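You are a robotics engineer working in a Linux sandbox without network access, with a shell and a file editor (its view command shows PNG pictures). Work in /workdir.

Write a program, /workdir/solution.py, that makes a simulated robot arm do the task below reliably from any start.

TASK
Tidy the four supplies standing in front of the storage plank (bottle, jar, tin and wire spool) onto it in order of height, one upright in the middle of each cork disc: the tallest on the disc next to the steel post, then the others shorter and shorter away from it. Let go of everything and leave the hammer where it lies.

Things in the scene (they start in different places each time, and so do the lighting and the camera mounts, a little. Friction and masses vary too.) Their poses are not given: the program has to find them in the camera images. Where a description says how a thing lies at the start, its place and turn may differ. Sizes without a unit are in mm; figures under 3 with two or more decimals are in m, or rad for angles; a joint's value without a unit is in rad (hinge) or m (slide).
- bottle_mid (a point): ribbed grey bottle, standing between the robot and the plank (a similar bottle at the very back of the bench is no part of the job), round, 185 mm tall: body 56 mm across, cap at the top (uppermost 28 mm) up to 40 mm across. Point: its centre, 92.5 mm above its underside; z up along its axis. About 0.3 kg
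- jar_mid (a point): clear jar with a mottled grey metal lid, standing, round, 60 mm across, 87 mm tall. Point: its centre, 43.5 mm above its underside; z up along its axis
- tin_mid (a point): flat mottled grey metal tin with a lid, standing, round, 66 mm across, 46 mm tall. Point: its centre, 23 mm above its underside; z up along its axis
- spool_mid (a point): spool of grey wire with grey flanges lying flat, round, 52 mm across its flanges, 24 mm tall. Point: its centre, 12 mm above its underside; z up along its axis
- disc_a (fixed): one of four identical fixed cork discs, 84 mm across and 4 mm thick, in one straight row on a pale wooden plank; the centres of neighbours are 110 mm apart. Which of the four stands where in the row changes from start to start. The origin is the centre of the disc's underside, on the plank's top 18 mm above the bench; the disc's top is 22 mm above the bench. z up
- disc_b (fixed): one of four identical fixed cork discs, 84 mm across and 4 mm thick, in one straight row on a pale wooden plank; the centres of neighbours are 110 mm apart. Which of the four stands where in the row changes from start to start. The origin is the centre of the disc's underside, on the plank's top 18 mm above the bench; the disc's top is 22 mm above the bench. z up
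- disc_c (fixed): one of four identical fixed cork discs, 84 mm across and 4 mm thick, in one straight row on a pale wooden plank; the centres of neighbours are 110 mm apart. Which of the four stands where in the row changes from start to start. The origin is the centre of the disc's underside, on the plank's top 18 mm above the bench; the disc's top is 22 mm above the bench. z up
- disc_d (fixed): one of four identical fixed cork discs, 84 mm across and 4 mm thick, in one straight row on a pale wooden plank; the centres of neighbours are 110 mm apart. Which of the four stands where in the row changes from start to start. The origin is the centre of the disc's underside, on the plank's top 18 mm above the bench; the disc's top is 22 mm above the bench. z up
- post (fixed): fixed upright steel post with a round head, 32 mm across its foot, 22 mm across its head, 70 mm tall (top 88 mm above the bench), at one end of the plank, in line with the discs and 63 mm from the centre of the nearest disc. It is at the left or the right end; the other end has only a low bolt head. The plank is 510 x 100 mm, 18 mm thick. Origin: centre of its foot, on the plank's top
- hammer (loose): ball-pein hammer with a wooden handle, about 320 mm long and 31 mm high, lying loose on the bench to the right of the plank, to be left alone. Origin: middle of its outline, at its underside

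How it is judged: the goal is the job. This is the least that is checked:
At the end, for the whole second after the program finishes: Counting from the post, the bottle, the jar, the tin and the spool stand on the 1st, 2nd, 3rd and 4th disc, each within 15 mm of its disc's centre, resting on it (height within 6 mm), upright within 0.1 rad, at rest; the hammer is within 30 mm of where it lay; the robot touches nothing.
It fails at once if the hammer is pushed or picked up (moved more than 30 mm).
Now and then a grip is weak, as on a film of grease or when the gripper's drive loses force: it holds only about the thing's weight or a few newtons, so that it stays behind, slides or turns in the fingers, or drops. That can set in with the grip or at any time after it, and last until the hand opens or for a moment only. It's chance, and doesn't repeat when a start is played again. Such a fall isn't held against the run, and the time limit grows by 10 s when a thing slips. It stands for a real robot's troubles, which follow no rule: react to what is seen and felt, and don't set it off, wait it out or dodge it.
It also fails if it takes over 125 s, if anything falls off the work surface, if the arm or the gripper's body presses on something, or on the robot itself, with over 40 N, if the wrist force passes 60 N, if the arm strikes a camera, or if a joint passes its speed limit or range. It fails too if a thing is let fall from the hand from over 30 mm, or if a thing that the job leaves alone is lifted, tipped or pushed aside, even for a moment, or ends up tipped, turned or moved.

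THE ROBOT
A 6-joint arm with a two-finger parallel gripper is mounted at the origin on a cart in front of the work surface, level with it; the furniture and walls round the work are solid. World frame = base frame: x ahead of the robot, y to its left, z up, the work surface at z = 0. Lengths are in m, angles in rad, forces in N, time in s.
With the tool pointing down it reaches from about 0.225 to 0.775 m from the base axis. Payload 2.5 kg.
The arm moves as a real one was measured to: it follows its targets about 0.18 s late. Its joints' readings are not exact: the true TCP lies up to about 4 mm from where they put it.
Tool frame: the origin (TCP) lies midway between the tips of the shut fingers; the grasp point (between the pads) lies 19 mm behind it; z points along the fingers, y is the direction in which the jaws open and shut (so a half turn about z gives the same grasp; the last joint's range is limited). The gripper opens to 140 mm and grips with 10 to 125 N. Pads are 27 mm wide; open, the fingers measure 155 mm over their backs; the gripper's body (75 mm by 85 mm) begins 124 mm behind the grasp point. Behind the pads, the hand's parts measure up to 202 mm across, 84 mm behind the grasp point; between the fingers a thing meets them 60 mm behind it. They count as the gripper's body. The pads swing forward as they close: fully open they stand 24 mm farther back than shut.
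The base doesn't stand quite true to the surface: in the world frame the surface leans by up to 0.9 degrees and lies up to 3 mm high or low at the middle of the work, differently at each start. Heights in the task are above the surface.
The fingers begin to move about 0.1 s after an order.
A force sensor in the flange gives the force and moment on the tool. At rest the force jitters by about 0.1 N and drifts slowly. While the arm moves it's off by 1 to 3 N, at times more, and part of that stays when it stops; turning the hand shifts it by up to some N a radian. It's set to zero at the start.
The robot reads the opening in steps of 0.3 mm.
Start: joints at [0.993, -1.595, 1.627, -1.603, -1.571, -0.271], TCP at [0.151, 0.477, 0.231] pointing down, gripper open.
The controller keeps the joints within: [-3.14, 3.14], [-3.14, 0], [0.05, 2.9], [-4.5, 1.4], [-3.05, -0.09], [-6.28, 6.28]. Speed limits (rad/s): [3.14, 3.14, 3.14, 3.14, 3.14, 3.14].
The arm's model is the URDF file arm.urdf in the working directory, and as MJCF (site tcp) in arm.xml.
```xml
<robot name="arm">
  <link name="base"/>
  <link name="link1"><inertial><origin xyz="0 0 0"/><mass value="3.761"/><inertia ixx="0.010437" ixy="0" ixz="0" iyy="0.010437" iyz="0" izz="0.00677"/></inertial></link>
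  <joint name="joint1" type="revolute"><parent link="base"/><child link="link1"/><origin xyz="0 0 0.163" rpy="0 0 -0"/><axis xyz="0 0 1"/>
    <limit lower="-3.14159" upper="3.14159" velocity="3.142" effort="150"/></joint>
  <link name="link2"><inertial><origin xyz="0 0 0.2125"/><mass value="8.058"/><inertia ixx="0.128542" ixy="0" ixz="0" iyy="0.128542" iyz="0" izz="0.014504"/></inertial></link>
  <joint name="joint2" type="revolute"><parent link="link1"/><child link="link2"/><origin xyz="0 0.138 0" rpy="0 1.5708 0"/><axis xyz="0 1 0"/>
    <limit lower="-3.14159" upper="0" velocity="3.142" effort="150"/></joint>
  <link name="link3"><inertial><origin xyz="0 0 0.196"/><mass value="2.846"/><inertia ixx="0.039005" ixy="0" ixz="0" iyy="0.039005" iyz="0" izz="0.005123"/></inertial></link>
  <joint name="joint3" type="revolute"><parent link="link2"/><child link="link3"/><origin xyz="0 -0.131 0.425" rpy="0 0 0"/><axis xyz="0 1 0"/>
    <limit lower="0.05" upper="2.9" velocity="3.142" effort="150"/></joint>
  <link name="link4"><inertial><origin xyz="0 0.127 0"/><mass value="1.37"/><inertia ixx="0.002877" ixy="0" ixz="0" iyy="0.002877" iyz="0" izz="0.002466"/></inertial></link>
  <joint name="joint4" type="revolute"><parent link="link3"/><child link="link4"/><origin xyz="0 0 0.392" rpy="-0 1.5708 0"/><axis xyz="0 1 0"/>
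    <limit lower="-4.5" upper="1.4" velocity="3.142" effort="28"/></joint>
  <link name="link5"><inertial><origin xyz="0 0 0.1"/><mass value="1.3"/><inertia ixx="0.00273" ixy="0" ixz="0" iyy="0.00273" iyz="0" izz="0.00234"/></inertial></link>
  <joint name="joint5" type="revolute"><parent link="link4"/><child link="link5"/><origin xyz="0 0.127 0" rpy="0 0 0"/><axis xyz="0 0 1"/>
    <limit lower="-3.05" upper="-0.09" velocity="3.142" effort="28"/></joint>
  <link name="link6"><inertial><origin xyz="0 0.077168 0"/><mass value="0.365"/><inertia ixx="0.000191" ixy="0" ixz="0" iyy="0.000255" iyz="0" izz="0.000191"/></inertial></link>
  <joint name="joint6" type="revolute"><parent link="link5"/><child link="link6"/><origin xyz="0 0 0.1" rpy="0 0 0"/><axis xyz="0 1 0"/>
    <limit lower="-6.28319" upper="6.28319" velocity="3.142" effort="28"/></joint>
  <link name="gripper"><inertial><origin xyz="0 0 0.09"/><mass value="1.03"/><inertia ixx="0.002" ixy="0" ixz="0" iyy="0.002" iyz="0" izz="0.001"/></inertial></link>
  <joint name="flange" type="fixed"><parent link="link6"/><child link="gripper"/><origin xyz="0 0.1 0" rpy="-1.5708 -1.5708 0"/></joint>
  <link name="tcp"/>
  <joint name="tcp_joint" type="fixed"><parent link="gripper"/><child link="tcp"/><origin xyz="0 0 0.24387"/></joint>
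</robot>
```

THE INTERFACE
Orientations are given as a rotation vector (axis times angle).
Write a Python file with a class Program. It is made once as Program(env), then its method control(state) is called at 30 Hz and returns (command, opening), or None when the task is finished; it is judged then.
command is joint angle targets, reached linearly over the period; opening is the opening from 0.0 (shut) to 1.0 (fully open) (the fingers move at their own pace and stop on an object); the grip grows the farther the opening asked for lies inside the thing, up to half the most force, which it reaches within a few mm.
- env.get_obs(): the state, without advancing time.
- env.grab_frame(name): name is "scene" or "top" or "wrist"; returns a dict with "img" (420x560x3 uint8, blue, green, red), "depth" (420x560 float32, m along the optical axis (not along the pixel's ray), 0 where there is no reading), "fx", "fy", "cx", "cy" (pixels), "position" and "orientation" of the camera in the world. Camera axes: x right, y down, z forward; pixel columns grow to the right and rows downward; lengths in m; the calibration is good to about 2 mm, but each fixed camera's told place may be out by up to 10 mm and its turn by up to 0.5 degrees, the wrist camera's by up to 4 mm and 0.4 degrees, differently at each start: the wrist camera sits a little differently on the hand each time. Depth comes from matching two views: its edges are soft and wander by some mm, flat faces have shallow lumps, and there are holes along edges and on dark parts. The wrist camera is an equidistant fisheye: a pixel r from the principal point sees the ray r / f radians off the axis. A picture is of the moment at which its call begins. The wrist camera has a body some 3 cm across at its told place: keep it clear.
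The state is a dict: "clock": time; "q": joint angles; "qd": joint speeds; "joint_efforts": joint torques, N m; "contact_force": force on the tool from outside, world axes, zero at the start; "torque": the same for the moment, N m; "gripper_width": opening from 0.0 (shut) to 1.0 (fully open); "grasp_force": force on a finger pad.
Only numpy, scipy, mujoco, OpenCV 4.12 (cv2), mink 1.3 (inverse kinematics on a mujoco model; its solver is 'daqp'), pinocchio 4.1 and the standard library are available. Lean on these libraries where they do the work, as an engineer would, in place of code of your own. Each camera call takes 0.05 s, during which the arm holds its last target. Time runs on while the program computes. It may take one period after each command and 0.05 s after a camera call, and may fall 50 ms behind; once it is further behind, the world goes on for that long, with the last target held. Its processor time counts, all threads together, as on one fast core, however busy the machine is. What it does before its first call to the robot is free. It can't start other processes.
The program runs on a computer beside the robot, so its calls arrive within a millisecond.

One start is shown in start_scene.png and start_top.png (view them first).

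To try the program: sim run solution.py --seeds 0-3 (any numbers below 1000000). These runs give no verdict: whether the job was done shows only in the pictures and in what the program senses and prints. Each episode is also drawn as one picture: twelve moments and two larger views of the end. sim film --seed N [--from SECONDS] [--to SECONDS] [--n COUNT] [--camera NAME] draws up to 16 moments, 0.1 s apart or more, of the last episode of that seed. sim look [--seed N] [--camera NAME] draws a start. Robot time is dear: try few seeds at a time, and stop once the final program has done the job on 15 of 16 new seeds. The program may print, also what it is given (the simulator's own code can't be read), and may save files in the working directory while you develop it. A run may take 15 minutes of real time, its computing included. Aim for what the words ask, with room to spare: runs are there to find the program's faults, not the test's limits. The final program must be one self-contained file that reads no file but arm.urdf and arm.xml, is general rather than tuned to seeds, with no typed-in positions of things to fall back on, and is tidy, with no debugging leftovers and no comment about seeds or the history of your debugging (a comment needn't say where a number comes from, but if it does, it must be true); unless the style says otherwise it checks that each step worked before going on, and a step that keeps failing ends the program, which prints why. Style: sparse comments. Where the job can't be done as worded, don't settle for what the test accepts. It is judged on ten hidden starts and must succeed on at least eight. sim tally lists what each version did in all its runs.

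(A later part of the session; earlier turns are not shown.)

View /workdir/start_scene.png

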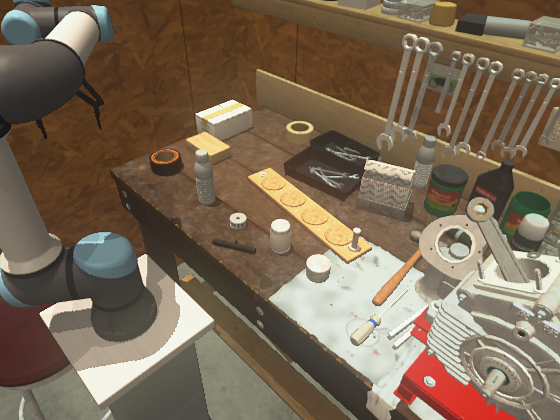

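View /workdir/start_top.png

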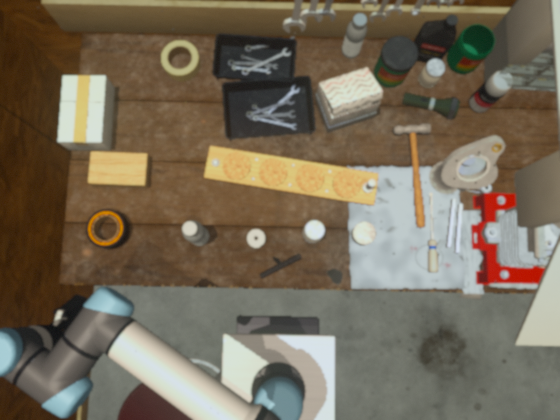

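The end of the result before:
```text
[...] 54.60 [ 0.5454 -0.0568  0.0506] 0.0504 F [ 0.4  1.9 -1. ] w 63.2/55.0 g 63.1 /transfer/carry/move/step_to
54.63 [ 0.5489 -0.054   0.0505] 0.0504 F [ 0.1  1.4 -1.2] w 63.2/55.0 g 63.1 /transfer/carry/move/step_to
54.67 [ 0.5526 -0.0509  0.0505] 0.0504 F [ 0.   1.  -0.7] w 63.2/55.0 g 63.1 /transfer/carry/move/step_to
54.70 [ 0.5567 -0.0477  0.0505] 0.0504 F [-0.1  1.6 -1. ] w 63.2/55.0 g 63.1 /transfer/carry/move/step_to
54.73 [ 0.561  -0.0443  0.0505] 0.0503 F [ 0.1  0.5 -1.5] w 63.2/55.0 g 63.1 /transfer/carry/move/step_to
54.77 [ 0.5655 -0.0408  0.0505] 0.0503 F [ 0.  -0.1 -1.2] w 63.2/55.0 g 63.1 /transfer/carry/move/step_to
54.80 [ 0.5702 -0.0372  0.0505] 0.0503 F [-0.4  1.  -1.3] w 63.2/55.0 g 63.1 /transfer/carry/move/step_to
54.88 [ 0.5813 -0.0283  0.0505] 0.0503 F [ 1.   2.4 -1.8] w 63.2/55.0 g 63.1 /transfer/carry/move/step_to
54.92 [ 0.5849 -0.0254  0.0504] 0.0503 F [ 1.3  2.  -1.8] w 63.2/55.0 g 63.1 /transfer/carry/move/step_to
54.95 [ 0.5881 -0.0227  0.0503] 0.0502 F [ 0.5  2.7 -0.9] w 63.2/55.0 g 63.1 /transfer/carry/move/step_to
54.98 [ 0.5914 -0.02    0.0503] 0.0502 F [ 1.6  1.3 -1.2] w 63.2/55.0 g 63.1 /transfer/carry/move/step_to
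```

```bash
cd /workdir; rm dev/log_*; PYTHONPATH=dev python3 - <<'E'
from ed import *
between("    def grasp(","    def release(",'''    def grasp(self, width):
        """Closes on a thing of that width, anew if the grip feels weak; whether it is held firmly."""
        for attempt in range(3):
            if attempt:
                yield from self.release(width + 0.008)
            yield from self.ramp_jaws(width - SQUEEZE)
            yield from self.wait(0.3)
            if self.firm() or not self.holding():
                break
        return self.firm() and self.width() < width + 0.005

''')
save()
E
cat > dev/slip.py <<'E'
_Q=Program
class Program(_Q):
    done=();t0=None;o=None
    def carry(s,su,g,y):
        if su.name not in s.done:
            s.done+=(su.name,);s.t0=s.arm.state['clock']+np.random.uniform(.3,2.0);s.o=None;s.z=0
        r=yield from super().carry(su,g,y)
        s.t0=None
        return r
    def control(s,st):
        r=super().control(st)
        if r and s.t0 and st['clock']>s.t0:
            if s.o is None: s.o=s.arm.width()+.0005;s.say('LOOSEN')
            f=st['grasp_force'];s.o+=.0003 if f>14 else .00005
            s.z=s.z+1 if f<.15 else 0
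            if s.z>2: s.t0=None;s.say('END')
            r=(r[0],s.o/.14)
        return r
E
python3 dev/lint.py && python3 dev/mk.py dev/slip.py && sim run dev/t.py --seeds 16-17
```

```text
seed 16: ran (82.55 s, 1.42 s of it while the program computed)
  peaks (forces smoothed over 0.04 s; joint_speed as a share of its limit): {'wrist_N': 36.39, 'joint_speed': 0.68}
  printed:
      9.4 s    spot bottle True [ 0.4968 -0.2051  0.0925] [0. 0. 1.]
     13.8 s  LOOSEN
     14.2 s    hold bottle True top [ -0.4   0.  -27.2] ax -0.000 w 0.0374 F 15 z 0.200
     14.5 s    hold bottle True top [  2.8   0.  -13.2] ax -0.000 w 0.0388 F 0 z 0.200
     14.9 s    hold bottle True top [  2.6   0.  -13.3] ax -0.000 w 0.0391 F 0 z 0.200
     18.9 s  bottle placed
     20.2 s    spot jar True [ 0.457  -0.1126  0.0435] [0. 0. 1.]
     24.9 s  LOOSEN
     25.1 s    hold jar True top [  1.1   0.  -49. ] ax -0.000 w 0.0572 F 30 z 0.080
     25.5 s    hold jar True top [  0.9   0.  -49.3] ax -0.000 w 0.0589 F 2 z 0.080
     25.7 s  END
     28.8 s    spot jar True [ 0.4969 -0.1121  0.0435] [0. 0. 1.]
     28.8 s  jar: the hold became unsure, so it was set down
     38.6 s  jar placed
     40.1 s    spot tin True [0.4997 0.0646 0.023 ] [0. 0. 1.]
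     44.6 s  LOOSEN
     45.0 s    hold tin True top [  1.3   0.  -35.2] ax -0.000 w 0.0655 F 8 z 0.051
     45.3 s    hold tin True top [-12.7   0.  -20.1] ax -0.000 w 0.0665 F 0 z 0.051
     45.4 s  END
     51.2 s  tin placed
     52.6 s    spot spool True [0.5029 0.2097 0.012 ] [0. 0. 1.]
     56.8 s  LOOSEN
     57.0 s    hold spool True top [  0.7   0.  -18.9] ax -0.000 w 0.0495 F 32 z 0.046
     57.3 s    hold spool True top [  0.8   0.  -19.1] ax -0.000 w 0.0517 F 1 z 0.046
     57.5 s  END
     57.6 s    hold spool True top [  0.8   0.  -19.1] ax -0.000 w 0.0462 F 0 z 0.045
     58.0 s    hold spool False top [  0.8   0.  -19.1] ax -0.000 w 0.0410 F 0 z 0.045
     60.1 s    spot spool True [0.5234 0.1596 0.012 ] [0. 0. 1.]
     61.1 s    spot spool True [0.5232 0.1588 0.0121] [0. 0. 1.]
     61.1 s  spool: it slipped out of the fingers
     65.4 s    hold spool True top [  0.8   0.  -18.4] ax -0.000 w 0.0506 F 15 z 0.046
     65.8 s    hold spool True top [  0.4   0.  -13.9] ax -0.000 w 0.0473 F 66 z 0.045
     70.3 s    spot spool True [0.5239 0.1571 0.012 ] [0. 0. 1.]
     70.3 s  spool: the hold became unsure, so it was set down
     79.4 s  spool placed
     80.9 s  done: bottle 2.0 mm off, jar 2.4 mm off, tin 1.3 mm off, spool 1.1 mm off
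    log 44860 shift [ 0.0027  0.0025 -0.    ] [0.0009 0.0022 0.0236]
seed 17: ran (19.54 s, 0.74 s of it while the program computed)
  peaks (forces smoothed over 0.04 s; joint_speed as a share of its limit): {'wrist_N': 7.38, 'joint_speed': 0.66}
  printed:
      9.5 s    spot bottle True [ 0.4441 -0.0817  0.0925] [0. 0. 1.]
     13.8 s  LOOSEN
     14.5 s    hold bottle True top [-8.6  0.   4.8] ax -0.000 w 0.0391 F 0 z 0.195
     14.5 s  END
     17.1 s    spot bottle True [ 0.3786 -0.1033  0.0303] [-0.9768  0.2127  0.0246]
     18.2 s    spot bottle True [ 0.3781 -0.1037  0.0305] [-0.9761  0.2156  0.027 ]
     18.2 s  bottle: the hold became unsure, so it was set down
     18.2 s  giving up: there is no room to grip the bottle
    log 88271 shift [-0.0015  0.0026 -0.    ] [0.0017 0.0003 0.0228]
seed 16 drawn, picture: /workdir/pics/film_25_16.png
seed 17 drawn, picture: /workdir/pics/film_25_17.png
2 run
```

```bash
cd /workdir; python3 dev/tr.py 88271 14.1 15.6 1; python3 dev/tr.py 44860 14.2 16.8 3; python3 dev/tr.py 44860 45.1 49.5 3; python3 dev/g.py 44860; python3 dev/fr.py 88271 9 19; cp /tmp/a.png /tmp/b.png;  python3 dev/fr.py 44860 14 46; sim film --seed 17 --from 14.1 --to 15.6 --n 12
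```

View /tmp/b.png

```text
14.12 [ 0.5084 -0.1302  0.1955] 0.1955 F [ 2.4 -1.1 -3.8] w 37.1/27.0 g 23.4 arry/carry/move/halt/step_to
14.16 [ 0.5128 -0.1335  0.1955] 0.1955 F [ 2.9 -0.8 -4. ] w 37.4/27.0 g 19.2 r/carry/carry/move/halt/wait
14.19 [ 0.5166 -0.1364  0.1955] 0.1955 F [ 8.5 -5.9 -3.8] w 37.7/27.0 g 15.3 r/carry/carry/move/halt/wait
14.22 [ 0.5173 -0.1372  0.1952] 0.1955 F [ 6.  -4.2 -3.3] w 38.0/27.0 g 11.5 r/carry/carry/move/halt/wait
14.26 [ 0.5159 -0.1361  0.1949] 0.1955 F [ 3.8 -1.5 -3.6] w 38.2/27.0 g 8.0 r/carry/carry/move/halt/wait
14.29 [ 0.5142 -0.1347  0.1949] 0.1955 F [ 3.2 -0.3 -3.6] w 38.5/27.0 g 4.8 r/carry/carry/move/halt/wait
14.32 [ 0.5127 -0.1335  0.1949] 0.1955 F [ 2.5 -1.1 -3.8] w 38.8/27.0 g 2.0 r/carry/carry/move/halt/wait
14.36 [ 0.5115 -0.1325  0.1951] 0.1955 F [ 2.9 -0.5 -1.8] w 38.8/27.0 g 1.4 r/carry/carry/move/halt/wait
14.39 [ 0.5106 -0.1318  0.1952] 0.1955 F [ 2.8 -0.6 -0.5] w 38.8/27.0 g 0.6 r/carry/carry/move/halt/wait
14.43 [ 0.51   -0.1314  0.1954] 0.1955 F [ 2.5 -0.8  0.4] w 38.8/27.0 g 0.0 r/carry/carry/move/halt/wait
14.46 [ 0.5096 -0.131   0.1955] 0.1955 F [ 3.  -0.7  0.2] w 39.0/27.0 g 0.0 /carry/set_down/move/step_to
14.54 [ 0.5089 -0.1305  0.1955] 0.1957 F [ 3.  -1.6  0.2] w 39.0/27.0 g 0.0 /carry/set_down/move/step_to
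14.57 [ 0.5087 -0.1304  0.1955] 0.1959 F [ 3.2 -1.7  0.1] w 39.0/27.0 g 0.0 /carry/set_down/move/step_to
14.61 [ 0.5086 -0.1303  0.1955] 0.1961 F [ 3.3 -1.8  0.2] w 39.0/27.0 g 0.0 /carry/set_down/move/step_to
14.64 [ 0.5086 -0.1303  0.1955] 0.1963 F [ 3.2 -1.7  0.2] w 39.0/27.0 g 0.0 /carry/set_down/move/step_to
14.68 [ 0.5086 -0.1303  0.1956] 0.1965 F [ 3.1 -1.7  0.4] w 39.0/27.0 g 0.0 /carry/set_down/move/step_to
14.71 [ 0.5087 -0.1304  0.1957] 0.1965 F [ 3.3 -1.1  0.4] w 33.3/27.0 g 0.0 /carry/set_down/move/step_to
14.74 [ 0.5088 -0.1305  0.1958] 0.1958 F [ 3.4 -1.  -0.1] w 27.8/27.0 g 0.0 y/set_down/move/halt/step_to
14.78 [ 0.509  -0.1306  0.196 ] 0.1958 F [ 3.3 -1.1 -0.1] w 26.9/27.0 g 0.0 arry/set_down/move/halt/wait
14.81 [ 0.5091 -0.1307  0.1961] 0.1958 F [ 3.2 -1.1 -0.1] w 26.9/27.0 g 0.0 arry/set_down/move/halt/wait
14.84 [ 0.5091 -0.1307  0.1961] 0.1958 F [ 3.3 -1.  -0. ] w 26.9/27.0 g 0.0 arry/set_down/move/halt/wait
14.88 [ 0.5091 -0.1307  0.1961] 0.1958 F [ 3.2 -1.  -0.1] w 26.9/27.0 g 0.0 arry/set_down/move/halt/wait
14.91 [ 0.509  -0.1307  0.196 ] 0.1958 F [ 3.  -0.7 -0.1] w 26.9/27.0 g 0.0 arry/set_down/move/halt/wait
14.94 [ 0.509  -0.1306  0.196 ] 0.1958 F [ 2.8 -0.8 -0.1] w 26.9/27.0 g 0.0 arry/set_down/move/halt/wait
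14.97 [ 0.5089 -0.1306  0.1959] 0.1958 F [ 3.  -0.9 -0.2] w 26.9/27.0 g 0.0 arry/set_down/move/halt/wait
15.01 [ 0.5089 -0.1306  0.1959] 0.1958 F [ 3.  -0.8 -0.2] w 26.9/27.0 g 0.0 arry/set_down/move/halt/wait
15.04 [ 0.5089 -0.1306  0.1959] 0.1958 F [ 3.1 -0.7 -0.1] w 26.9/27.0 g 0.0 arry/set_down/move/halt/wait
15.07 [ 0.5089 -0.1305  0.1959] 0.1959 F [ 3.3 -1.1 -0.2] w 26.9/27.0 g 0.0 down/touch_down/halt/step_to
15.11 [ 0.5088 -0.1305  0.1959] 0.1959 F [ 3.4 -1.   0. ] w 26.9/27.0 g 0.0 et_down/touch_down/halt/wait
15.14 [ 0.5088 -0.1305  0.1959] 0.1959 F [ 3.1 -0.7  0.1] w 26.9/27.0 g 0.0 et_down/touch_down/halt/wait
15.18 [ 0.5088 -0.1305  0.1959] 0.1959 F [ 3.1 -0.8  0.2] w 26.9/27.0 g 0.0 et_down/touch_down/halt/wait
15.21 [ 0.5088 -0.1305  0.1959] 0.1959 F [ 3.2 -0.9 -0.2] w 26.9/27.0 g 0.0 et_down/touch_down/halt/wait
15.24 [ 0.5088 -0.1305  0.1959] 0.1959 F [ 3.3 -0.8 -0.1] w 26.9/27.0 g 0.0 et_down/touch_down/halt/wait
15.28 [ 0.5088 -0.1305  0.1959] 0.1959 F [ 3.1 -1.   0. ] w 26.9/27.0 g 0.0 et_down/touch_down/halt/wait
15.31 [ 0.5088 -0.1305  0.1959] 0.1959 F [ 3.3 -0.8 -0.1] w 26.9/27.0 g 0.0 et_down/touch_down/halt/wait
15.34 [ 0.5089 -0.1305  0.1959] 0.1959 F [ 3.2 -1.  -0.2] w 26.9/27.0 g 0.0 et_down/touch_down/halt/wait
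15.38 [ 0.5089 -0.1305  0.1959] 0.1959 F [ 3.3 -0.7 -0.1] w 26.9/27.0 g 0.0 et_down/touch_down/halt/wait
15.41 [ 0.5089 -0.1305  0.1959] 0.1959 F [ 3.3 -1.  -0.1] w 26.9/27.0 g 0.0 y/transfer/release/ramp_jaws
15.44 [ 0.5089 -0.1305  0.1959] 0.1959 F [ 3.3 -0.6 -0. ] w 26.9/29.0 g 0.0 y/transfer/release/ramp_jaws
15.47 [ 0.5089 -0.1305  0.1959] 0.1959 F [ 3.1 -0.7 -0.1] w 26.9/31.0 g 0.0 y/transfer/release/ramp_jaws
15.51 [ 0.5089 -0.1305  0.1959] 0.1959 F [ 3.1 -1.  -0.2] w 26.9/33.0 g 0.0 y/transfer/release/ramp_jaws
15.54 [ 0.5089 -0.1305  0.1959] 0.1959 F [ 3.1 -0.8  0. ] w 26.9/64.0 g 0.0 tidy/transfer/release/wait
15.57 [ 0.5089 -0.1305  0.1959] 0.1959 F [ 3.2 -0.9 -0.1] w 28.9/64.0 g 0.0 tidy/transfer/release/wait
14.26 [ 0.6171 -0.2015  0.1994] 0.1997 F [-3.7  2.4 -3.9] w 38.2/27.0 g 5.3 fer/carry/carry/move/step_to
14.36 [ 0.6225 -0.2013  0.1993] 0.1997 F [-4.7  3.  -3.7] w 38.5/27.0 g 1.9 fer/carry/carry/move/step_to
14.46 [ 0.625  -0.2013  0.1995] 0.1997 F [-5.4  2.7 -0.4] w 38.5/27.0 g 0.1 fer/carry/carry/move/step_to
14.61 [ 0.6261 -0.2013  0.1997] 0.1996 F [-4.9  2.3 -0.5] w 38.8/27.0 g 0.2 r/carry/carry/move/halt/wait
14.71 [ 0.6258 -0.2014  0.1996] 0.1996 F [-5.1  2.3 -0.3] w 38.8/27.0 g 0.2 r/carry/carry/move/halt/wait
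14.81 [ 0.6256 -0.2014  0.1996] 0.1996 F [-5.   2.3 -0.5] w 39.0/27.0 g 0.2 r/carry/carry/move/halt/wait
14.96 [ 0.6255 -0.2014  0.1996] 0.1999 F [-5.   2.  -0.3] w 39.3/27.0 g 0.2 /carry/set_down/move/step_to
15.06 [ 0.6254 -0.2014  0.1997] 0.2014 F [-4.7  2.2 -0.3] w 39.3/27.0 g 0.2 /carry/set_down/move/step_to
15.16 [ 0.6254 -0.2014  0.2003] 0.2032 F [-5.1  1.8 -0.3] w 39.6/27.0 g 0.2 /carry/set_down/move/step_to
15.26 [ 0.6254 -0.2014  0.2016] 0.2044 F [-4.5  2.1 -0.6] w 39.6/27.0 g 0.2 /carry/set_down/move/step_to
15.36 [ 0.6255 -0.2014  0.203 ] 0.2045 F [-4.2  2.2 -0.5] w 39.9/27.0 g 0.2 /carry/set_down/move/step_to
15.46 [ 0.6255 -0.2015  0.2039] 0.2045 F [-4.8  1.9 -0.8] w 39.9/27.0 g 0.2 /carry/set_down/move/step_to
15.56 [ 0.6255 -0.2015  0.2043] 0.2045 F [-4.7  1.9 -0.8] w 40.2/27.0 g 0.2 /carry/set_down/move/step_to
15.66 [ 0.6255 -0.2014  0.2044] 0.2037 F [-4.7  1.9 -0.6] w 40.2/27.0 g 0.2 /set_down/touch_down/step_to
15.76 [ 0.6255 -0.2015  0.2042] 0.2025 F [-4.7  1.9 -0. ] w 40.4/27.0 g 0.2 /set_down/touch_down/step_to
15.86 [ 0.6255 -0.2015  0.2036] 0.2013 F [-4.6  2.2  0.4] w 40.4/27.0 g 0.2 /set_down/touch_down/step_to
15.96 [ 0.6255 -0.2015  0.2025] 0.2001 F [-4.5  1.3  0.3] w 40.7/27.0 g 0.2 /set_down/touch_down/step_to
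16.06 [ 0.6255 -0.2015  0.2014] 0.1989 F [-4.4  1.5  0.3] w 41.0/27.0 g 0.2 /set_down/touch_down/step_to
16.16 [ 0.6255 -0.2015  0.2002] 0.1977 F [-4.2  2.3  0.9] w 41.0/27.0 g 0.2 /set_down/touch_down/step_to
16.26 [ 0.6255 -0.2015  0.199 ] 0.1965 F [-4.2  1.9  0.6] w 41.2/27.0 g 0.2 /set_down/touch_down/step_to
16.36 [ 0.6255 -0.2015  0.1978] 0.1953 F [-4.   1.8  0.5] w 41.2/27.0 g 0.2 /set_down/touch_down/step_to
16.46 [ 0.6255 -0.2015  0.1966] 0.1941 F [-3.9  2.5  0.4] w 41.5/27.0 g 0.2 /set_down/touch_down/step_to
16.56 [ 0.6255 -0.2015  0.1954] 0.1929 F [-4.5  1.9  0.5] w 41.5/27.0 g 0.2 /set_down/touch_down/step_to
16.66 [ 0.6255 -0.2015  0.1942] 0.1946 F [-4.2  1.9  0.3] w 41.8/27.0 g 0.2 et_down/touch_down/halt/wait
16.76 [ 0.6255 -0.2015  0.1939] 0.1946 F [-4.4  2.1 -0.2] w 41.8/27.0 g 0.2 et_down/touch_down/halt/wait
45.12 [0.5807 0.0329 0.0512] 0.0510 F [-5.5  6.6 -1.4] w 66.3/55.0 g 0.0 fer/carry/carry/move/step_to
45.23 [0.593  0.028  0.0512] 0.0509 F [-5.3  5.1  0.4] w 66.3/55.0 g 0.2 fer/carry/carry/move/step_to
45.38 [0.6083 0.022  0.051 ] 0.0511 F [-4.4  5.7  0.2] w 66.5/55.0 g 0.1 arry/carry/move/halt/step_to
45.48 [0.6093 0.0215 0.0508] 0.0511 F [-4.4  5.4  0.1] w 66.5/55.0 g 0.0 r/carry/carry/move/halt/wait
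45.58 [0.6044 0.0236 0.051 ] 0.0511 F [-4.5  6.6  0.1] w 66.8/55.0 g 0.2 r/carry/carry/move/halt/wait
45.67 [0.6027 0.0244 0.0518] 0.0511 F [-2.5  5.9  5.1] w 61.6/55.0 g 62.9 r/carry/carry/move/halt/wait
45.83 [0.6017 0.0248 0.0518] 0.0529 F [-2.3  5.7  5.4] w 61.6/55.0 g 62.9 fer/carry/carry/move/step_to
45.92 [0.6011 0.0249 0.052 ] 0.0575 F [-4.7  5.6 -1.6] w 61.6/55.0 g 62.9 fer/carry/carry/move/step_to
46.02 [0.6005 0.025  0.0537] 0.0629 F [-4.9  5.7 -2.2] w 61.3/55.0 g 63.0 fer/carry/carry/move/step_to
46.17 [0.6006 0.025  0.0592] 0.0667 F [-5.3  5.6 -1.5] w 61.3/55.0 g 63.0 fer/carry/carry/move/step_to
46.27 [0.6006 0.025  0.0628] 0.0675 F [-4.8  5.6 -1.4] w 61.3/55.0 g 63.0 fer/carry/carry/move/step_to
46.42 [0.601  0.0248 0.0663] 0.0675 F [-4.3  5.7 -1.6] w 61.3/55.0 g 63.0 fer/carry/carry/move/step_to
46.52 [0.6023 0.0239 0.0671] 0.0675 F [-4.9  6.3 -1.2] w 61.3/55.0 g 63.0 fer/carry/carry/move/step_to
46.62 [0.6064 0.0213 0.0673] 0.0674 F [-4.9  6.3 -0.1] w 61.3/55.0 g 63.0 fer/carry/carry/move/step_to
46.77 [0.6157 0.015  0.0673] 0.0674 F [-4.7  6.4 -1.4] w 61.3/55.0 g 63.0 fer/carry/carry/move/step_to
46.88 [0.6208 0.0117 0.0674] 0.0674 F [-4.8  6.2 -1.1] w 61.3/55.0 g 63.0 fer/carry/carry/move/step_to
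46.98 [0.6245 0.0092 0.0672] 0.0674 F [-4.   6.7 -0.9] w 61.3/55.0 g 63.0 fer/carry/carry/move/step_to
47.12 [0.6266 0.0078 0.0672] 0.0673 F [-3.9  6.2 -1.1] w 61.3/55.0 g 63.0 /carry/set_down/move/step_to
47.27 [0.627  0.0076 0.0672] 0.0661 F [-4.   6.3 -1.3] w 61.3/55.0 g 63.0 /carry/set_down/move/step_to
47.38 [0.6271 0.0075 0.0668] 0.0638 F [-4.1  6.4 -0.9] w 61.3/55.0 g 63.0 /carry/set_down/move/step_to
47.48 [0.6272 0.0075 0.0656] 0.0611 F [-4.2  5.9 -1.1] w 61.3/55.0 g 63.0 /carry/set_down/move/step_to
47.58 [0.6272 0.0074 0.0635] 0.0588 F [-4.3  6.5 -1.2] w 61.3/55.0 g 63.0 /carry/set_down/move/step_to
47.67 [0.6272 0.0074 0.0611] 0.0576 F [-4.1  6.5 -2.2] w 61.3/55.0 g 63.0 /carry/set_down/move/step_to
47.77 [0.6272 0.0073 0.0591] 0.0575 F [-4.3  5.6 -1.8] w 61.3/55.0 g 63.0 /carry/set_down/move/step_to
47.88 [0.6272 0.0073 0.0579] 0.0575 F [-4.3  5.9 -1.1] w 61.3/55.0 g 63.0 /carry/set_down/move/step_to
47.98 [0.6273 0.0073 0.0575] 0.0575 F [-4.7  5.8 -0.9] w 61.3/55.0 g 63.0 /carry/set_down/move/step_to
48.08 [0.6273 0.0073 0.0574] 0.0567 F [-4.8  6.  -0.8] w 61.3/55.0 g 63.0 /set_down/touch_down/step_to
48.17 [0.6273 0.0073 0.0572] 0.0555 F [-4.7  6.3 -0.6] w 61.3/55.0 g 63.0 /set_down/touch_down/step_to
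48.27 [0.6273 0.0073 0.0564] 0.0543 F [-4.5  6.2 -0.7] w 61.3/55.0 g 63.0 /set_down/touch_down/step_to
48.38 [0.6273 0.0073 0.0553] 0.0531 F [-4.2  6.  -0.8] w 61.3/55.0 g 63.0 /set_down/touch_down/step_to
48.48 [0.6273 0.0073 0.0542] 0.0519 F [-4.   5.9 -1.1] w 61.3/55.0 g 63.0 /set_down/touch_down/step_to
48.58 [0.6273 0.0073 0.053 ] 0.0507 F [-4.2  6.2 -0.7] w 61.3/55.0 g 63.0 /set_down/touch_down/step_to
48.67 [0.6273 0.0073 0.0519] 0.0519 F [-6.9  6.3  7.8] w 61.6/55.0 g 63.6 down/touch_down/halt/step_to
48.77 [0.6277 0.0072 0.0519] 0.0519 F [-7.2  6.4  9.6] w 61.6/55.0 g 63.7 et_down/touch_down/halt/wait
48.88 [0.6276 0.0072 0.052 ] 0.0519 F [-4.6  6.2  3.5] w 61.6/55.0 g 63.4 et_down/touch_down/halt/wait
48.98 [0.6276 0.0073 0.052 ] 0.0519 F [-3.8  5.9  1.7] w 61.3/55.0 g 63.2 et_down/touch_down/halt/wait
49.08 [0.6275 0.0073 0.052 ] 0.0519 F [-4.   6.   1.5] w 61.3/59.1 g 63.2 y/transfer/release/ramp_jaws
49.17 [0.6275 0.0073 0.052 ] 0.0519 F [-4.2  6.2  1.5] w 61.3/65.3 g 63.1 y/transfer/release/ramp_jaws
49.27 [0.6274 0.0073 0.0519] 0.0519 F [-4.7  6.5 -1. ] w 63.2/92.0 g 32.9 tidy/transfer/release/wait
49.38 [0.6273 0.0073 0.0519] 0.0519 F [-4.4  6.1  0.6] w 73.1/92.0 g 0.0 tidy/transfer/release/wait
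49.48 [0.6273 0.0073 0.0519] 0.0519 F [-4.6  5.9  0.7] w 91.8/92.0 g 0.0 tidy/transfer/release/wait
44860
  11.93:19/37.1/3 11.96:44/35.8/5 11.99:61/34.6/6 13.94:38/36.0/-4 14.04:32/36.3/-4 14.07:27/36.6/-4 14.11:23/36.8/-4 14.14:19/37.1/-4 14.26:5/38.2/-4 14.39:1/38.5/-2 end 16.93
  23.46:5/58.6/5 23.49:33/57.2/6 23.52:61/56.1/9 23.96:54/56.4/-2 25.07:30/57.2/-2 25.16:14/58.0/-2 25.26:8/58.3/-2 25.46:4/58.6/-2 25.94:28/50.3/28 26.01:32/50.0/42 26.11:28/50.0/15 end 26.74
  32.09:14/58.9/4 32.12:41/57.5/7 32.16:63/56.6/8 end 36.42
  43.08:20/65.2/4 43.11:50/63.8/9 43.14:63/63.2/7 44.74:44/64.1/-2 44.77:37/64.3/-1 44.84:31/64.6/-2 44.88:25/64.9/-1 44.91:19/65.2/-2 44.94:13/65.5/-1 44.98:8/65.5/-1 45.06:0/66.3/-0 45.61:53/62.1/16 45.64:63/61.6/4 end 48.98
  55.38:11/50.9/5 55.41:35/49.2/7 55.44:60/47.9/10 56.92:42/48.9/-2 56.96:36/49.2/-2 56.99:32/49.5/-1 57.08:20/50.3/-1 57.17:15/50.6/-2 57.24:7/51.1/-1 57.31:1/51.7/-1 end 58.01
  64.11:13/50.9/3 64.14:37/49.5/6 64.17:61/48.1/8 65.38:49/48.9/-2 65.41:15/50.6/-2 65.49:66/47.3/-2 end 67.97
  73.06:13/50.9/4 73.09:37/49.5/6 73.12:61/48.1/9 end 77.17
picture: /workdir/pics/part_0_17.png
```

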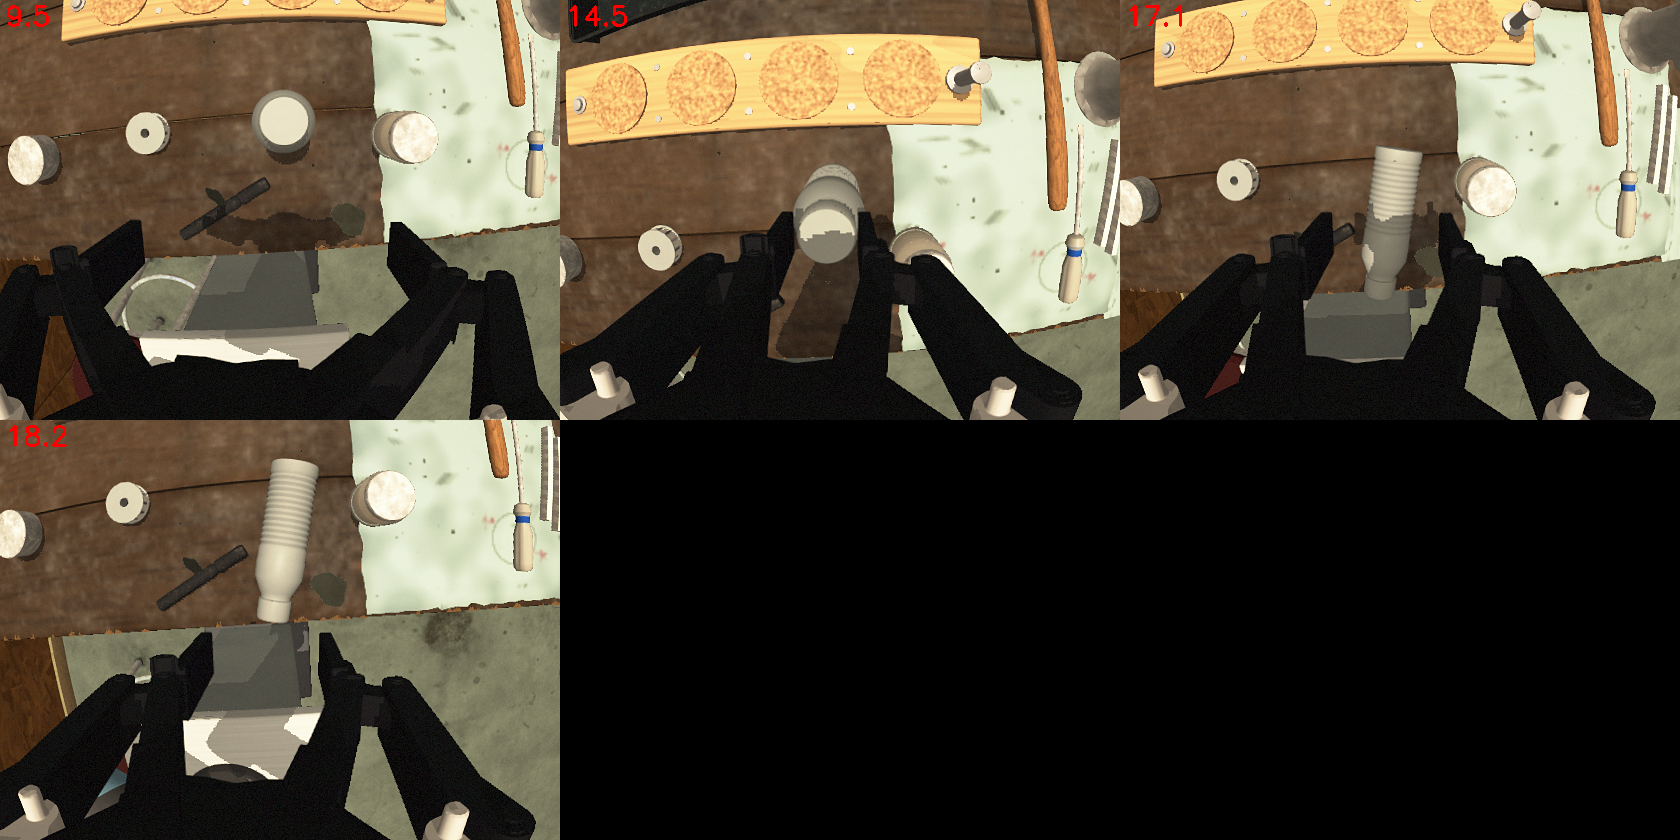

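```bash
cd /workdir; PYTHONPATH=dev python3 - <<'E'
from ed import *
between("def base_outline(","def lowest_height",'''def held_outline(supply, grip):
    """Tool-frame points on a held supply: its underside, and its flank unless it hangs upright."""
    side = np.array([0.0, 1.0, 0.0])
    ring = supply.radius * heading(np.arange(12) * np.pi / 6).T @ np.array([side, np.cross(side, grip.axis)])
    stations = np.linspace(0, supply.height, 1 if grip.by_top else 7)
    return grip.base + np.vstack([ring[::2] / 2, *(ring + along * grip.axis for along in stations)])


''')
rep("base_outline(supply, grip.base, grip.axis)","held_outline(supply, grip)")
between("    def skeleton(","    def command(",'''    def skeleton(self, q):
        """Five points along each of the arm's links, from the shoulder to the hand."""
        self.config.update(q)
        joints = np.vstack([self.config.data.xpos[1:], self.config.data.site("tcp").xpos])
        return np.linspace(joints[:-1], joints[1:], 5, axis=1)

    def keep_clear_of(self, points):
        """Notes the points too tall for the height map, apart from those on the arm itself."""
        points = points[(points[:, 2] > MAP_CEILING) & (points[:, 2] < 1.0)][::10]
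        self.tall_things = KDTree(points[KDTree(np.vstack(self.skeleton(self.q))).query(points)[0] > 0.2])

    def can_reach(self, pose):
        """Whether the pose keeps the arm off singularities, tall things and itself."""
        q = self.solve(pose, self.q - np.eye(6)[5] * (pose[3] - self.pose[3]), 25)
        if q is None or q[2] < 0.35 or abs(np.sin(q[4])) < 0.4:
            return False
        links = self.skeleton(q)
        return (self.tall_things.query(links)[0].min() > 0.09
                and np.linalg.norm(links[-2:, :, :2], axis=-1).min() > 0.24
                and KDTree(np.vstack(links[:3])).query(links[-1])[0].min() > 0.11)

''')
between("    def move(","    def touch_down",'''    def braking_distance(self):
        """How far the hand would go on if it eased off now."""
        return self.pose[:3] + self.stride[:3] * BRAKE_STEPS / 2 - self.tool()[0]

    def move(self, *poses, speed=0.45, stop=None, ease_off=None, settle=0.3):
        """Smooth move through the poses at that peak speed. False if it was cut short:
        at once by stop(), or gently by ease_off()."""
        path = np.array([self.pose, *poses])
        legs = np.diff(path, axis=0)
        times = np.maximum(np.linalg.norm(legs[:, :3], axis=1) / speed, np.abs(legs[:, 3:] / [2.0, 0.9]).max(1))
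        marks = np.r_[0, np.cumsum(times + 1e-6)]
        count = int(max(np.pi / 2 * marks[-1], 1.2 * np.sqrt(marks[-1])) / DT) + 1

        def at(step):
            mark = marks[-1] * (1 - np.cos(np.pi * min(step / count, 1))) / 2
            return np.array([np.interp(mark, marks, part) for part in path.T])

        for step in range(1, count + round(settle / DT) + 1):
            yield from self.step_to(at(step))
            if stop and stop():
                yield from self.halt()
                return False
            if ease_off and ease_off():
                for extra in np.cumsum(np.linspace(1, 0, BRAKE_STEPS)):
                    yield from self.step_to(at(step + extra))
                    if self.bumped():
                        yield from self.halt()
                        break
                yield from self.wait(0.2)
                return False
        return True

''')
rep("        self.pose = pose\n","        self.stride, self.pose = pose - self.pose, pose\n")
rep("        self.tall_things = None\n","        self.tall_things = None\n        self.stride = np.zeros(5)\n")
rep("JOINT_SPEED = 2.4\n","JOINT_SPEED = 2.4\nBRAKE_STEPS = 12\n")
rep('''    def bumped(self):''','''    def bumped(self, force=10.0):''')
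rep("max(z, 0)]) > 10","max(z, 0)]) > force")
rep("from dataclasses import dataclass","from dataclasses import dataclass, replace")
rep("from operator","from itertools import islice, product\nfrom operator")
between("    def roomiest(","    def standing_pose",'''    def margin_maps(self, supply):
        heights = self.obstacles(supply)
        heights[heights < 0.005] = -0.01
        return [grow(heights, margin) for margin in MARGINS]

    def roomy(self, poses, width, maps):
        """Indices of the free, reachable poses: most room round the hand and least turning first."""
        outline = np.vstack([hand_outline(width), hand_outline(width + JAW_PLAY)])
        scores = {}
        for k, pose in enumerate(poses):
            offsets = outline @ hand_rotation(*pose[3:]).T
            room = sum(lowest_height(m, pose, offsets) < pose[2] - plane_z(self.bench, pose) for m in maps)
            if room:
                turning = 0.3 * abs(pose[3] - self.arm.pose[3]) + 0.35 * abs(pose[3] - self.plank.across())
                scores[k] = 2 * np.log(room) - turning
        for k in sorted(scores, key=scores.get, reverse=True):
            if self.arm.can_reach(poses[k]) and self.arm.can_reach(at_height(poses[k], TRAVEL_HEIGHT)):
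                yield k

    def grips(self, supply, maps, slant=np.pi / 4):
        """Usable grips, the best first. A lying supply is gripped with the hand slanted
        towards its top, so that the opposite slant stands it up."""
        centre = supply.centre + plane_z(self.bench, supply.centre) * UP
        base = centre - supply.axis * supply.height / 2
        tilt, lean = supply.tilt(), np.arctan2(supply.axis[1], supply.axis[0])
        by_top = tilt < LYING_TILT
        if tilt < TILT_TOLERANCE:
            turns = [(yaw, 0.0) for yaw in self.plank.across() + np.radians(np.arange(-120, 121, 10))]
        else:
            pitch = tilt if by_top else slant
            turns = [(lean, pitch), (wrap(lean + np.pi), -pitch)]
        if by_top:
            width, beyond, stations = supply.grip_width(), 0.0, [supply.height / 2 - supply.grip_depth]
        else:
            width, beyond = 2 * supply.radius, 0.012
            stations = np.unique(np.maximum(0.012 * np.sign(slant), supply.height * np.array([-0.1, 0.05, 0.15])))
            if slant == 0:
                stations = stations[np.abs(stations) < 0.02]
        grips = []
        for along, turn in product(stations[::-1], turns):
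            rotation = hand_rotation(*turn)
            tcp = centre + along * supply.axis + beyond * rotation[:, 2]
            grips.append(Grip(np.r_[tcp, turn], width, rotation.T @ (base - tcp), rotation.T @ supply.axis, by_top))
        return (grips[k] for k in self.roomy([grip.pose for grip in grips], width, maps))

    def plan_to_disc(self, supply, maps):
        """A grip and the hand pose that stands the supply on its disc, or None."""
        yaws = self.plank.across() + np.radians(np.arange(-180, 181, 10))
        for grip in islice(self.grips(supply, maps), 4):
            goals = [self.standing_pose(supply.seat(), grip, yaw) for yaw in yaws]
            for k in islice(self.roomy(goals, grip.width, maps), 6):
                start = np.r_[grip.pose[:2], goals[k][2], grip.pose[3], goals[k][4]]
                if grip.by_top or all(map(self.arm.can_reach, np.linspace(start, goals[k], 5, endpoint=False))):
                    return grip, goals[k]
        return None

    def plan_to_clearing(self, supply, maps):
        """A grip and the hand pose that lays an awkwardly lying supply where it can be stood up, or None."""
        grip = next(self.grips(supply, maps, slant=0.0), None)
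        if grip is None or grip.by_top:
            return None
        places = [self.plank.at(along) - gap * heading(self.plank.across())
                  for along, gap in product(np.linspace(-0.25, 0.25, 11), (0.1, 0.13, 0.16, 0.2))]
        places = sorted((p for p in places if p[0] > self.front_edge + 0.1),
                        key=lambda p: np.linalg.norm(p - supply.centre[:2]))
        middle = grip.base + grip.axis * supply.height / 2
        for place, yaw in product(places, sorted(np.radians(np.arange(-180, 181, 30)),
                                                 key=lambda yaw: abs(yaw - grip.pose[3]))):
            rotation = hand_rotation(yaw)
            laid = replace(supply, centre=np.r_[place, supply.radius], axis=np.sign(grip.axis[0]) * rotation[:, 0])
            goal = np.r_[laid.centre + plane_z(self.bench, place) * UP - rotation @ middle, yaw, 0]
            if (laid.axis[:2] @ place > -0.1 and maps[1][laid.footprint()].max() < 0
                    and list(self.roomy([goal], grip.width, maps[1:])) and self.plan_to_disc(laid, maps[1:])):
                return grip, goal
        return None

''')
rep('''            stations = np.unique(np.maximum(0.012 * np.sign(slant), supply.height * np.array([-0.1, 0.05, 0.15])))
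            if slant == 0:
                stations = stations[np.abs(stations) < 0.02]
''','''            stations = supply.height * np.array([-0.12, 0.15, 0.0])
            if slant:
                stations = np.unique(np.maximum(stations, 0.012))
''')
rep("def plane_z(",'''def at_height(pose, z):
    return np.r_[pose[:2], z, pose[3:]]


def plane_z(''')
rep("TRIES = 5","LYING_TILT = 0.7\nTRIES = 6")
between("    def tidy(",None,'''    def tidy(self, supply):
        grip = next(self.grips(supply, self.margin_maps(supply)), None)
        yield from self.locate(supply, grip.pose[3] if grip else self.arm.pose[3])
        for _ in range(TRIES):
            trouble = yield from self.transfer(supply)
            yield from self.withdraw()
            yield from self.locate(supply, self.arm.pose[3])
            if supply.is_placed():
                self.say(f"{supply.name} placed")
                return
            self.say(f"{supply.name}: {trouble or 'it does not yet stand in the middle of its disc'}")
        raise Failure(f"the {supply.name} could not be placed in {TRIES} tries")

    def withdraw(self):
        arm = self.arm
        for _ in range(3):
            if (yield from arm.move(at_height(arm.pose, TRAVEL_HEIGHT), stop=arm.bumped, settle=0)):
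                return
        raise Failure("the hand keeps catching on something while rising")

    def transfer(self, supply):
        """One pick and place. Ends with the jaws open; returns what went wrong, if anything."""
        arm = self.arm
        maps = self.margin_maps(supply)
        plan = self.plan_to_disc(supply, maps) or self.plan_to_clearing(supply, maps)
        if plan is None:
            raise Failure(f"there is no room to grip the {supply.name} and set it down")
        grip, goal = plan

        arm.opening = grip.width + JAW_PLAY
        yield from arm.move(at_height(grip.pose, TRAVEL_HEIGHT), settle=0)
        above = at_height(grip.pose, plane_z(self.bench, grip.pose) + supply.peak() + 0.01)
        if not ((yield from arm.move(above, stop=arm.bumped, settle=0))
                and (yield from arm.move(grip.pose, speed=0.07, stop=arm.bumped, settle=0.1))):
            return "the fingers met something on the way down"
        if (yield from arm.grasp(grip.width)):
            trouble = yield from self.carry(supply, grip, goal)
            supply.centre = arm.in_world(grip.base + grip.axis * supply.height / 2)
        else:
            trouble = "the fingers got no firm hold"
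        yield from arm.release(grip.width + JAW_PLAY)
        return trouble

    def carry(self, supply, grip, goal):
        arm = self.arm
        for _ in range(4):
            path = self.plan_carry(supply, grip, arm.pose, goal)
            guards = self.guards(supply, grip)
            arrived = ((yield from arm.move(at_height(arm.pose, path[0, 2]), path[0], speed=0.12, settle=0, **guards))
                       and (yield from arm.move(*path, speed=0.18, settle=0.2, **guards)))
            if not self.check_hold(supply, grip):
                return "it slipped out of the fingers"
            if grip.by_top:
                goal = self.standing_pose(supply.seat(), grip, goal[3])
            if arrived:
                yield from self.set_down(supply, goal)
                return None
            seat = self.level_ground(supply, grip)
            if seat is not None:
                yield from self.set_down(supply, self.standing_pose(seat, grip, arm.pose[3]))
                return "the hold became unsure on the way"
        raise Failure(f"the {supply.name} keeps slipping or meeting something on the way")

    def check_hold(self, supply, grip):
        """Whether the supply is in the hand; updates the grip if it has slid or turned."""
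        if self.arm.holding() and grip.by_top:
            seen = find_in_hand(self.in_tool(self.wrist_shot()[0]), supply)
            if seen:
                top, axis = seen
                grip.axis = axis if abs(axis[0]) > 0.04 else -UP
                grip.base = top - supply.height * grip.axis
        return self.arm.holding()

    def guards(self, supply, grip):
        """Tests for a carrying move: stop if the supply drops or meets something;
        ease off over level ground if it starts to slide or the grip goes weak."""
        arm = self.arm
        base, was_firm, looked = grip.base, arm.firm(), arm.state["clock"]

        def stop():
            nonlocal looked
            if arm.state["clock"] > looked + WATCH_PERIOD:
                looked = arm.state["clock"]
                self.check_hold(supply, grip)
            return not arm.holding() or arm.bumped() or grip.base[2] - base[2] > CARRY_GAP

        def ease_off():
            sliding = np.linalg.norm((grip.base - base) * [0.4, 0, 1]) > 0.006
            if not sliding and (arm.firm() or not was_firm):
                return False
            seat = self.level_ground(supply, grip, arm.braking_distance())
            return seat is not None and np.linalg.norm(seat[:2] - supply.disc) > DISC_RADIUS

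        return {"stop": stop, "ease_off": ease_off}

    def level_ground(self, supply, grip, ahead=0.0):
        """The spot under the held supply, or that far ahead of it, if it could stand there; else None."""
        place = (self.arm.in_world(grip.base + grip.axis * supply.height) + ahead)[:2]
        under = self.obstacles(supply)[np.linalg.norm(GRID - place, axis=-1) < supply.radius + 0.006]
        floor = self.plank.relief(place)
        return np.r_[place, floor] if grip.by_top and np.abs(under - floor).max() < 0.0055 else None

    def set_down(self, supply, goal):
        """Goes slowly over the last stretch, in which a supply that has slid would touch early."""
        arm = self.arm
        hover = at_height(goal, np.clip(arm.pose[2], goal[2] + 0.006, goal[2] + supply.grip_depth))
        if np.abs(hover - arm.pose).max() > 0.005:
            yield from arm.move(at_height(goal, max(arm.pose[2], hover[2])), hover, speed=0.1, stop=arm.bumped)
        yield from arm.move(at_height(goal, goal[2] + 0.006), speed=0.025, settle=0.1,
                            stop=lambda: arm.bumped(6.0) or not arm.holding())
        yield from arm.touch_down(goal[2] - 0.006)
''')
save()
E
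python3 dev/lint.py; cat > dev/cov.py <<'E'
import sys;sys.path.insert(0,'dev')
from rp import *
import collections
rng=np.random.default_rng(0)
for k in (88271,44860):
  p,L,F=load(k)
  for s in p.supplies:
    maps=p.margin_maps(s);H=p.obstacles(s);C=collections.Counter();tm=0
    while sum(C.values())<40:
        s.centre=np.r_[rng.uniform(.35,.56),rng.uniform(-.28,.3),s.radius];s.axis=np.r_[heading(rng.uniform(-3.14,3.14)),0]
        if not C and k==88271 and s.name=='bottle': s.centre=np.array([.3781,-.1037,.0305]);s.axis=np.array([-.9761,.2156,.027]);print(p.plan_to_clearing(s,maps))
        elif H[s.footprint()].max()>.006: continue
        t=time.time();r='direct' if p.plan_to_disc(s,maps) else 'two' if p.plan_to_clearing(s,maps) else 'nogrip' if not next(p.grips(s,maps,0.),None) else 'nopark';C[r]+=1;tm=max(tm,time.time()-t)
    print(s.name,dict(C),tm);s.centre=s.seat()+UP*s.height/2;s.axis=UP
E
python3 dev/cov.py
```

```text
(Grip(pose=array([ 0.351 , -0.0977,  0.0231, -0.2174, -0.    ]), width=0.056, base=array([ 0.1202, -0.    , -0.0088]), axis=array([-0.9996,  0.    , -0.027 ]), by_top=np.False_), array([ 0.4456, -0.0732,  0.0207, -2.618 ,  0.    ]))
bottle {'two': 11, 'direct': 24, 'nogrip': 5} 0.0641932487487793
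jar {'direct': 23, 'nogrip': 4, 'two': 13} 0.32492518424987793
tin {'direct': 26, 'two': 11, 'nogrip': 3} 0.10311412811279297
spool {'nogrip': 2, 'direct': 27, 'two': 11} 0.1076958179473877
bottle {'two': 15, 'direct': 23, 'nogrip': 2} 0.1798558235168457
jar {'direct': 28, 'two': 11, 'nogrip': 1} 0.43154263496398926
tin {'direct': 28, 'two': 11, 'nogrip': 1} 0.26078057289123535
spool {'direct': 26, 'nogrip': 2, 'two': 12} 0.1091005802154541
```

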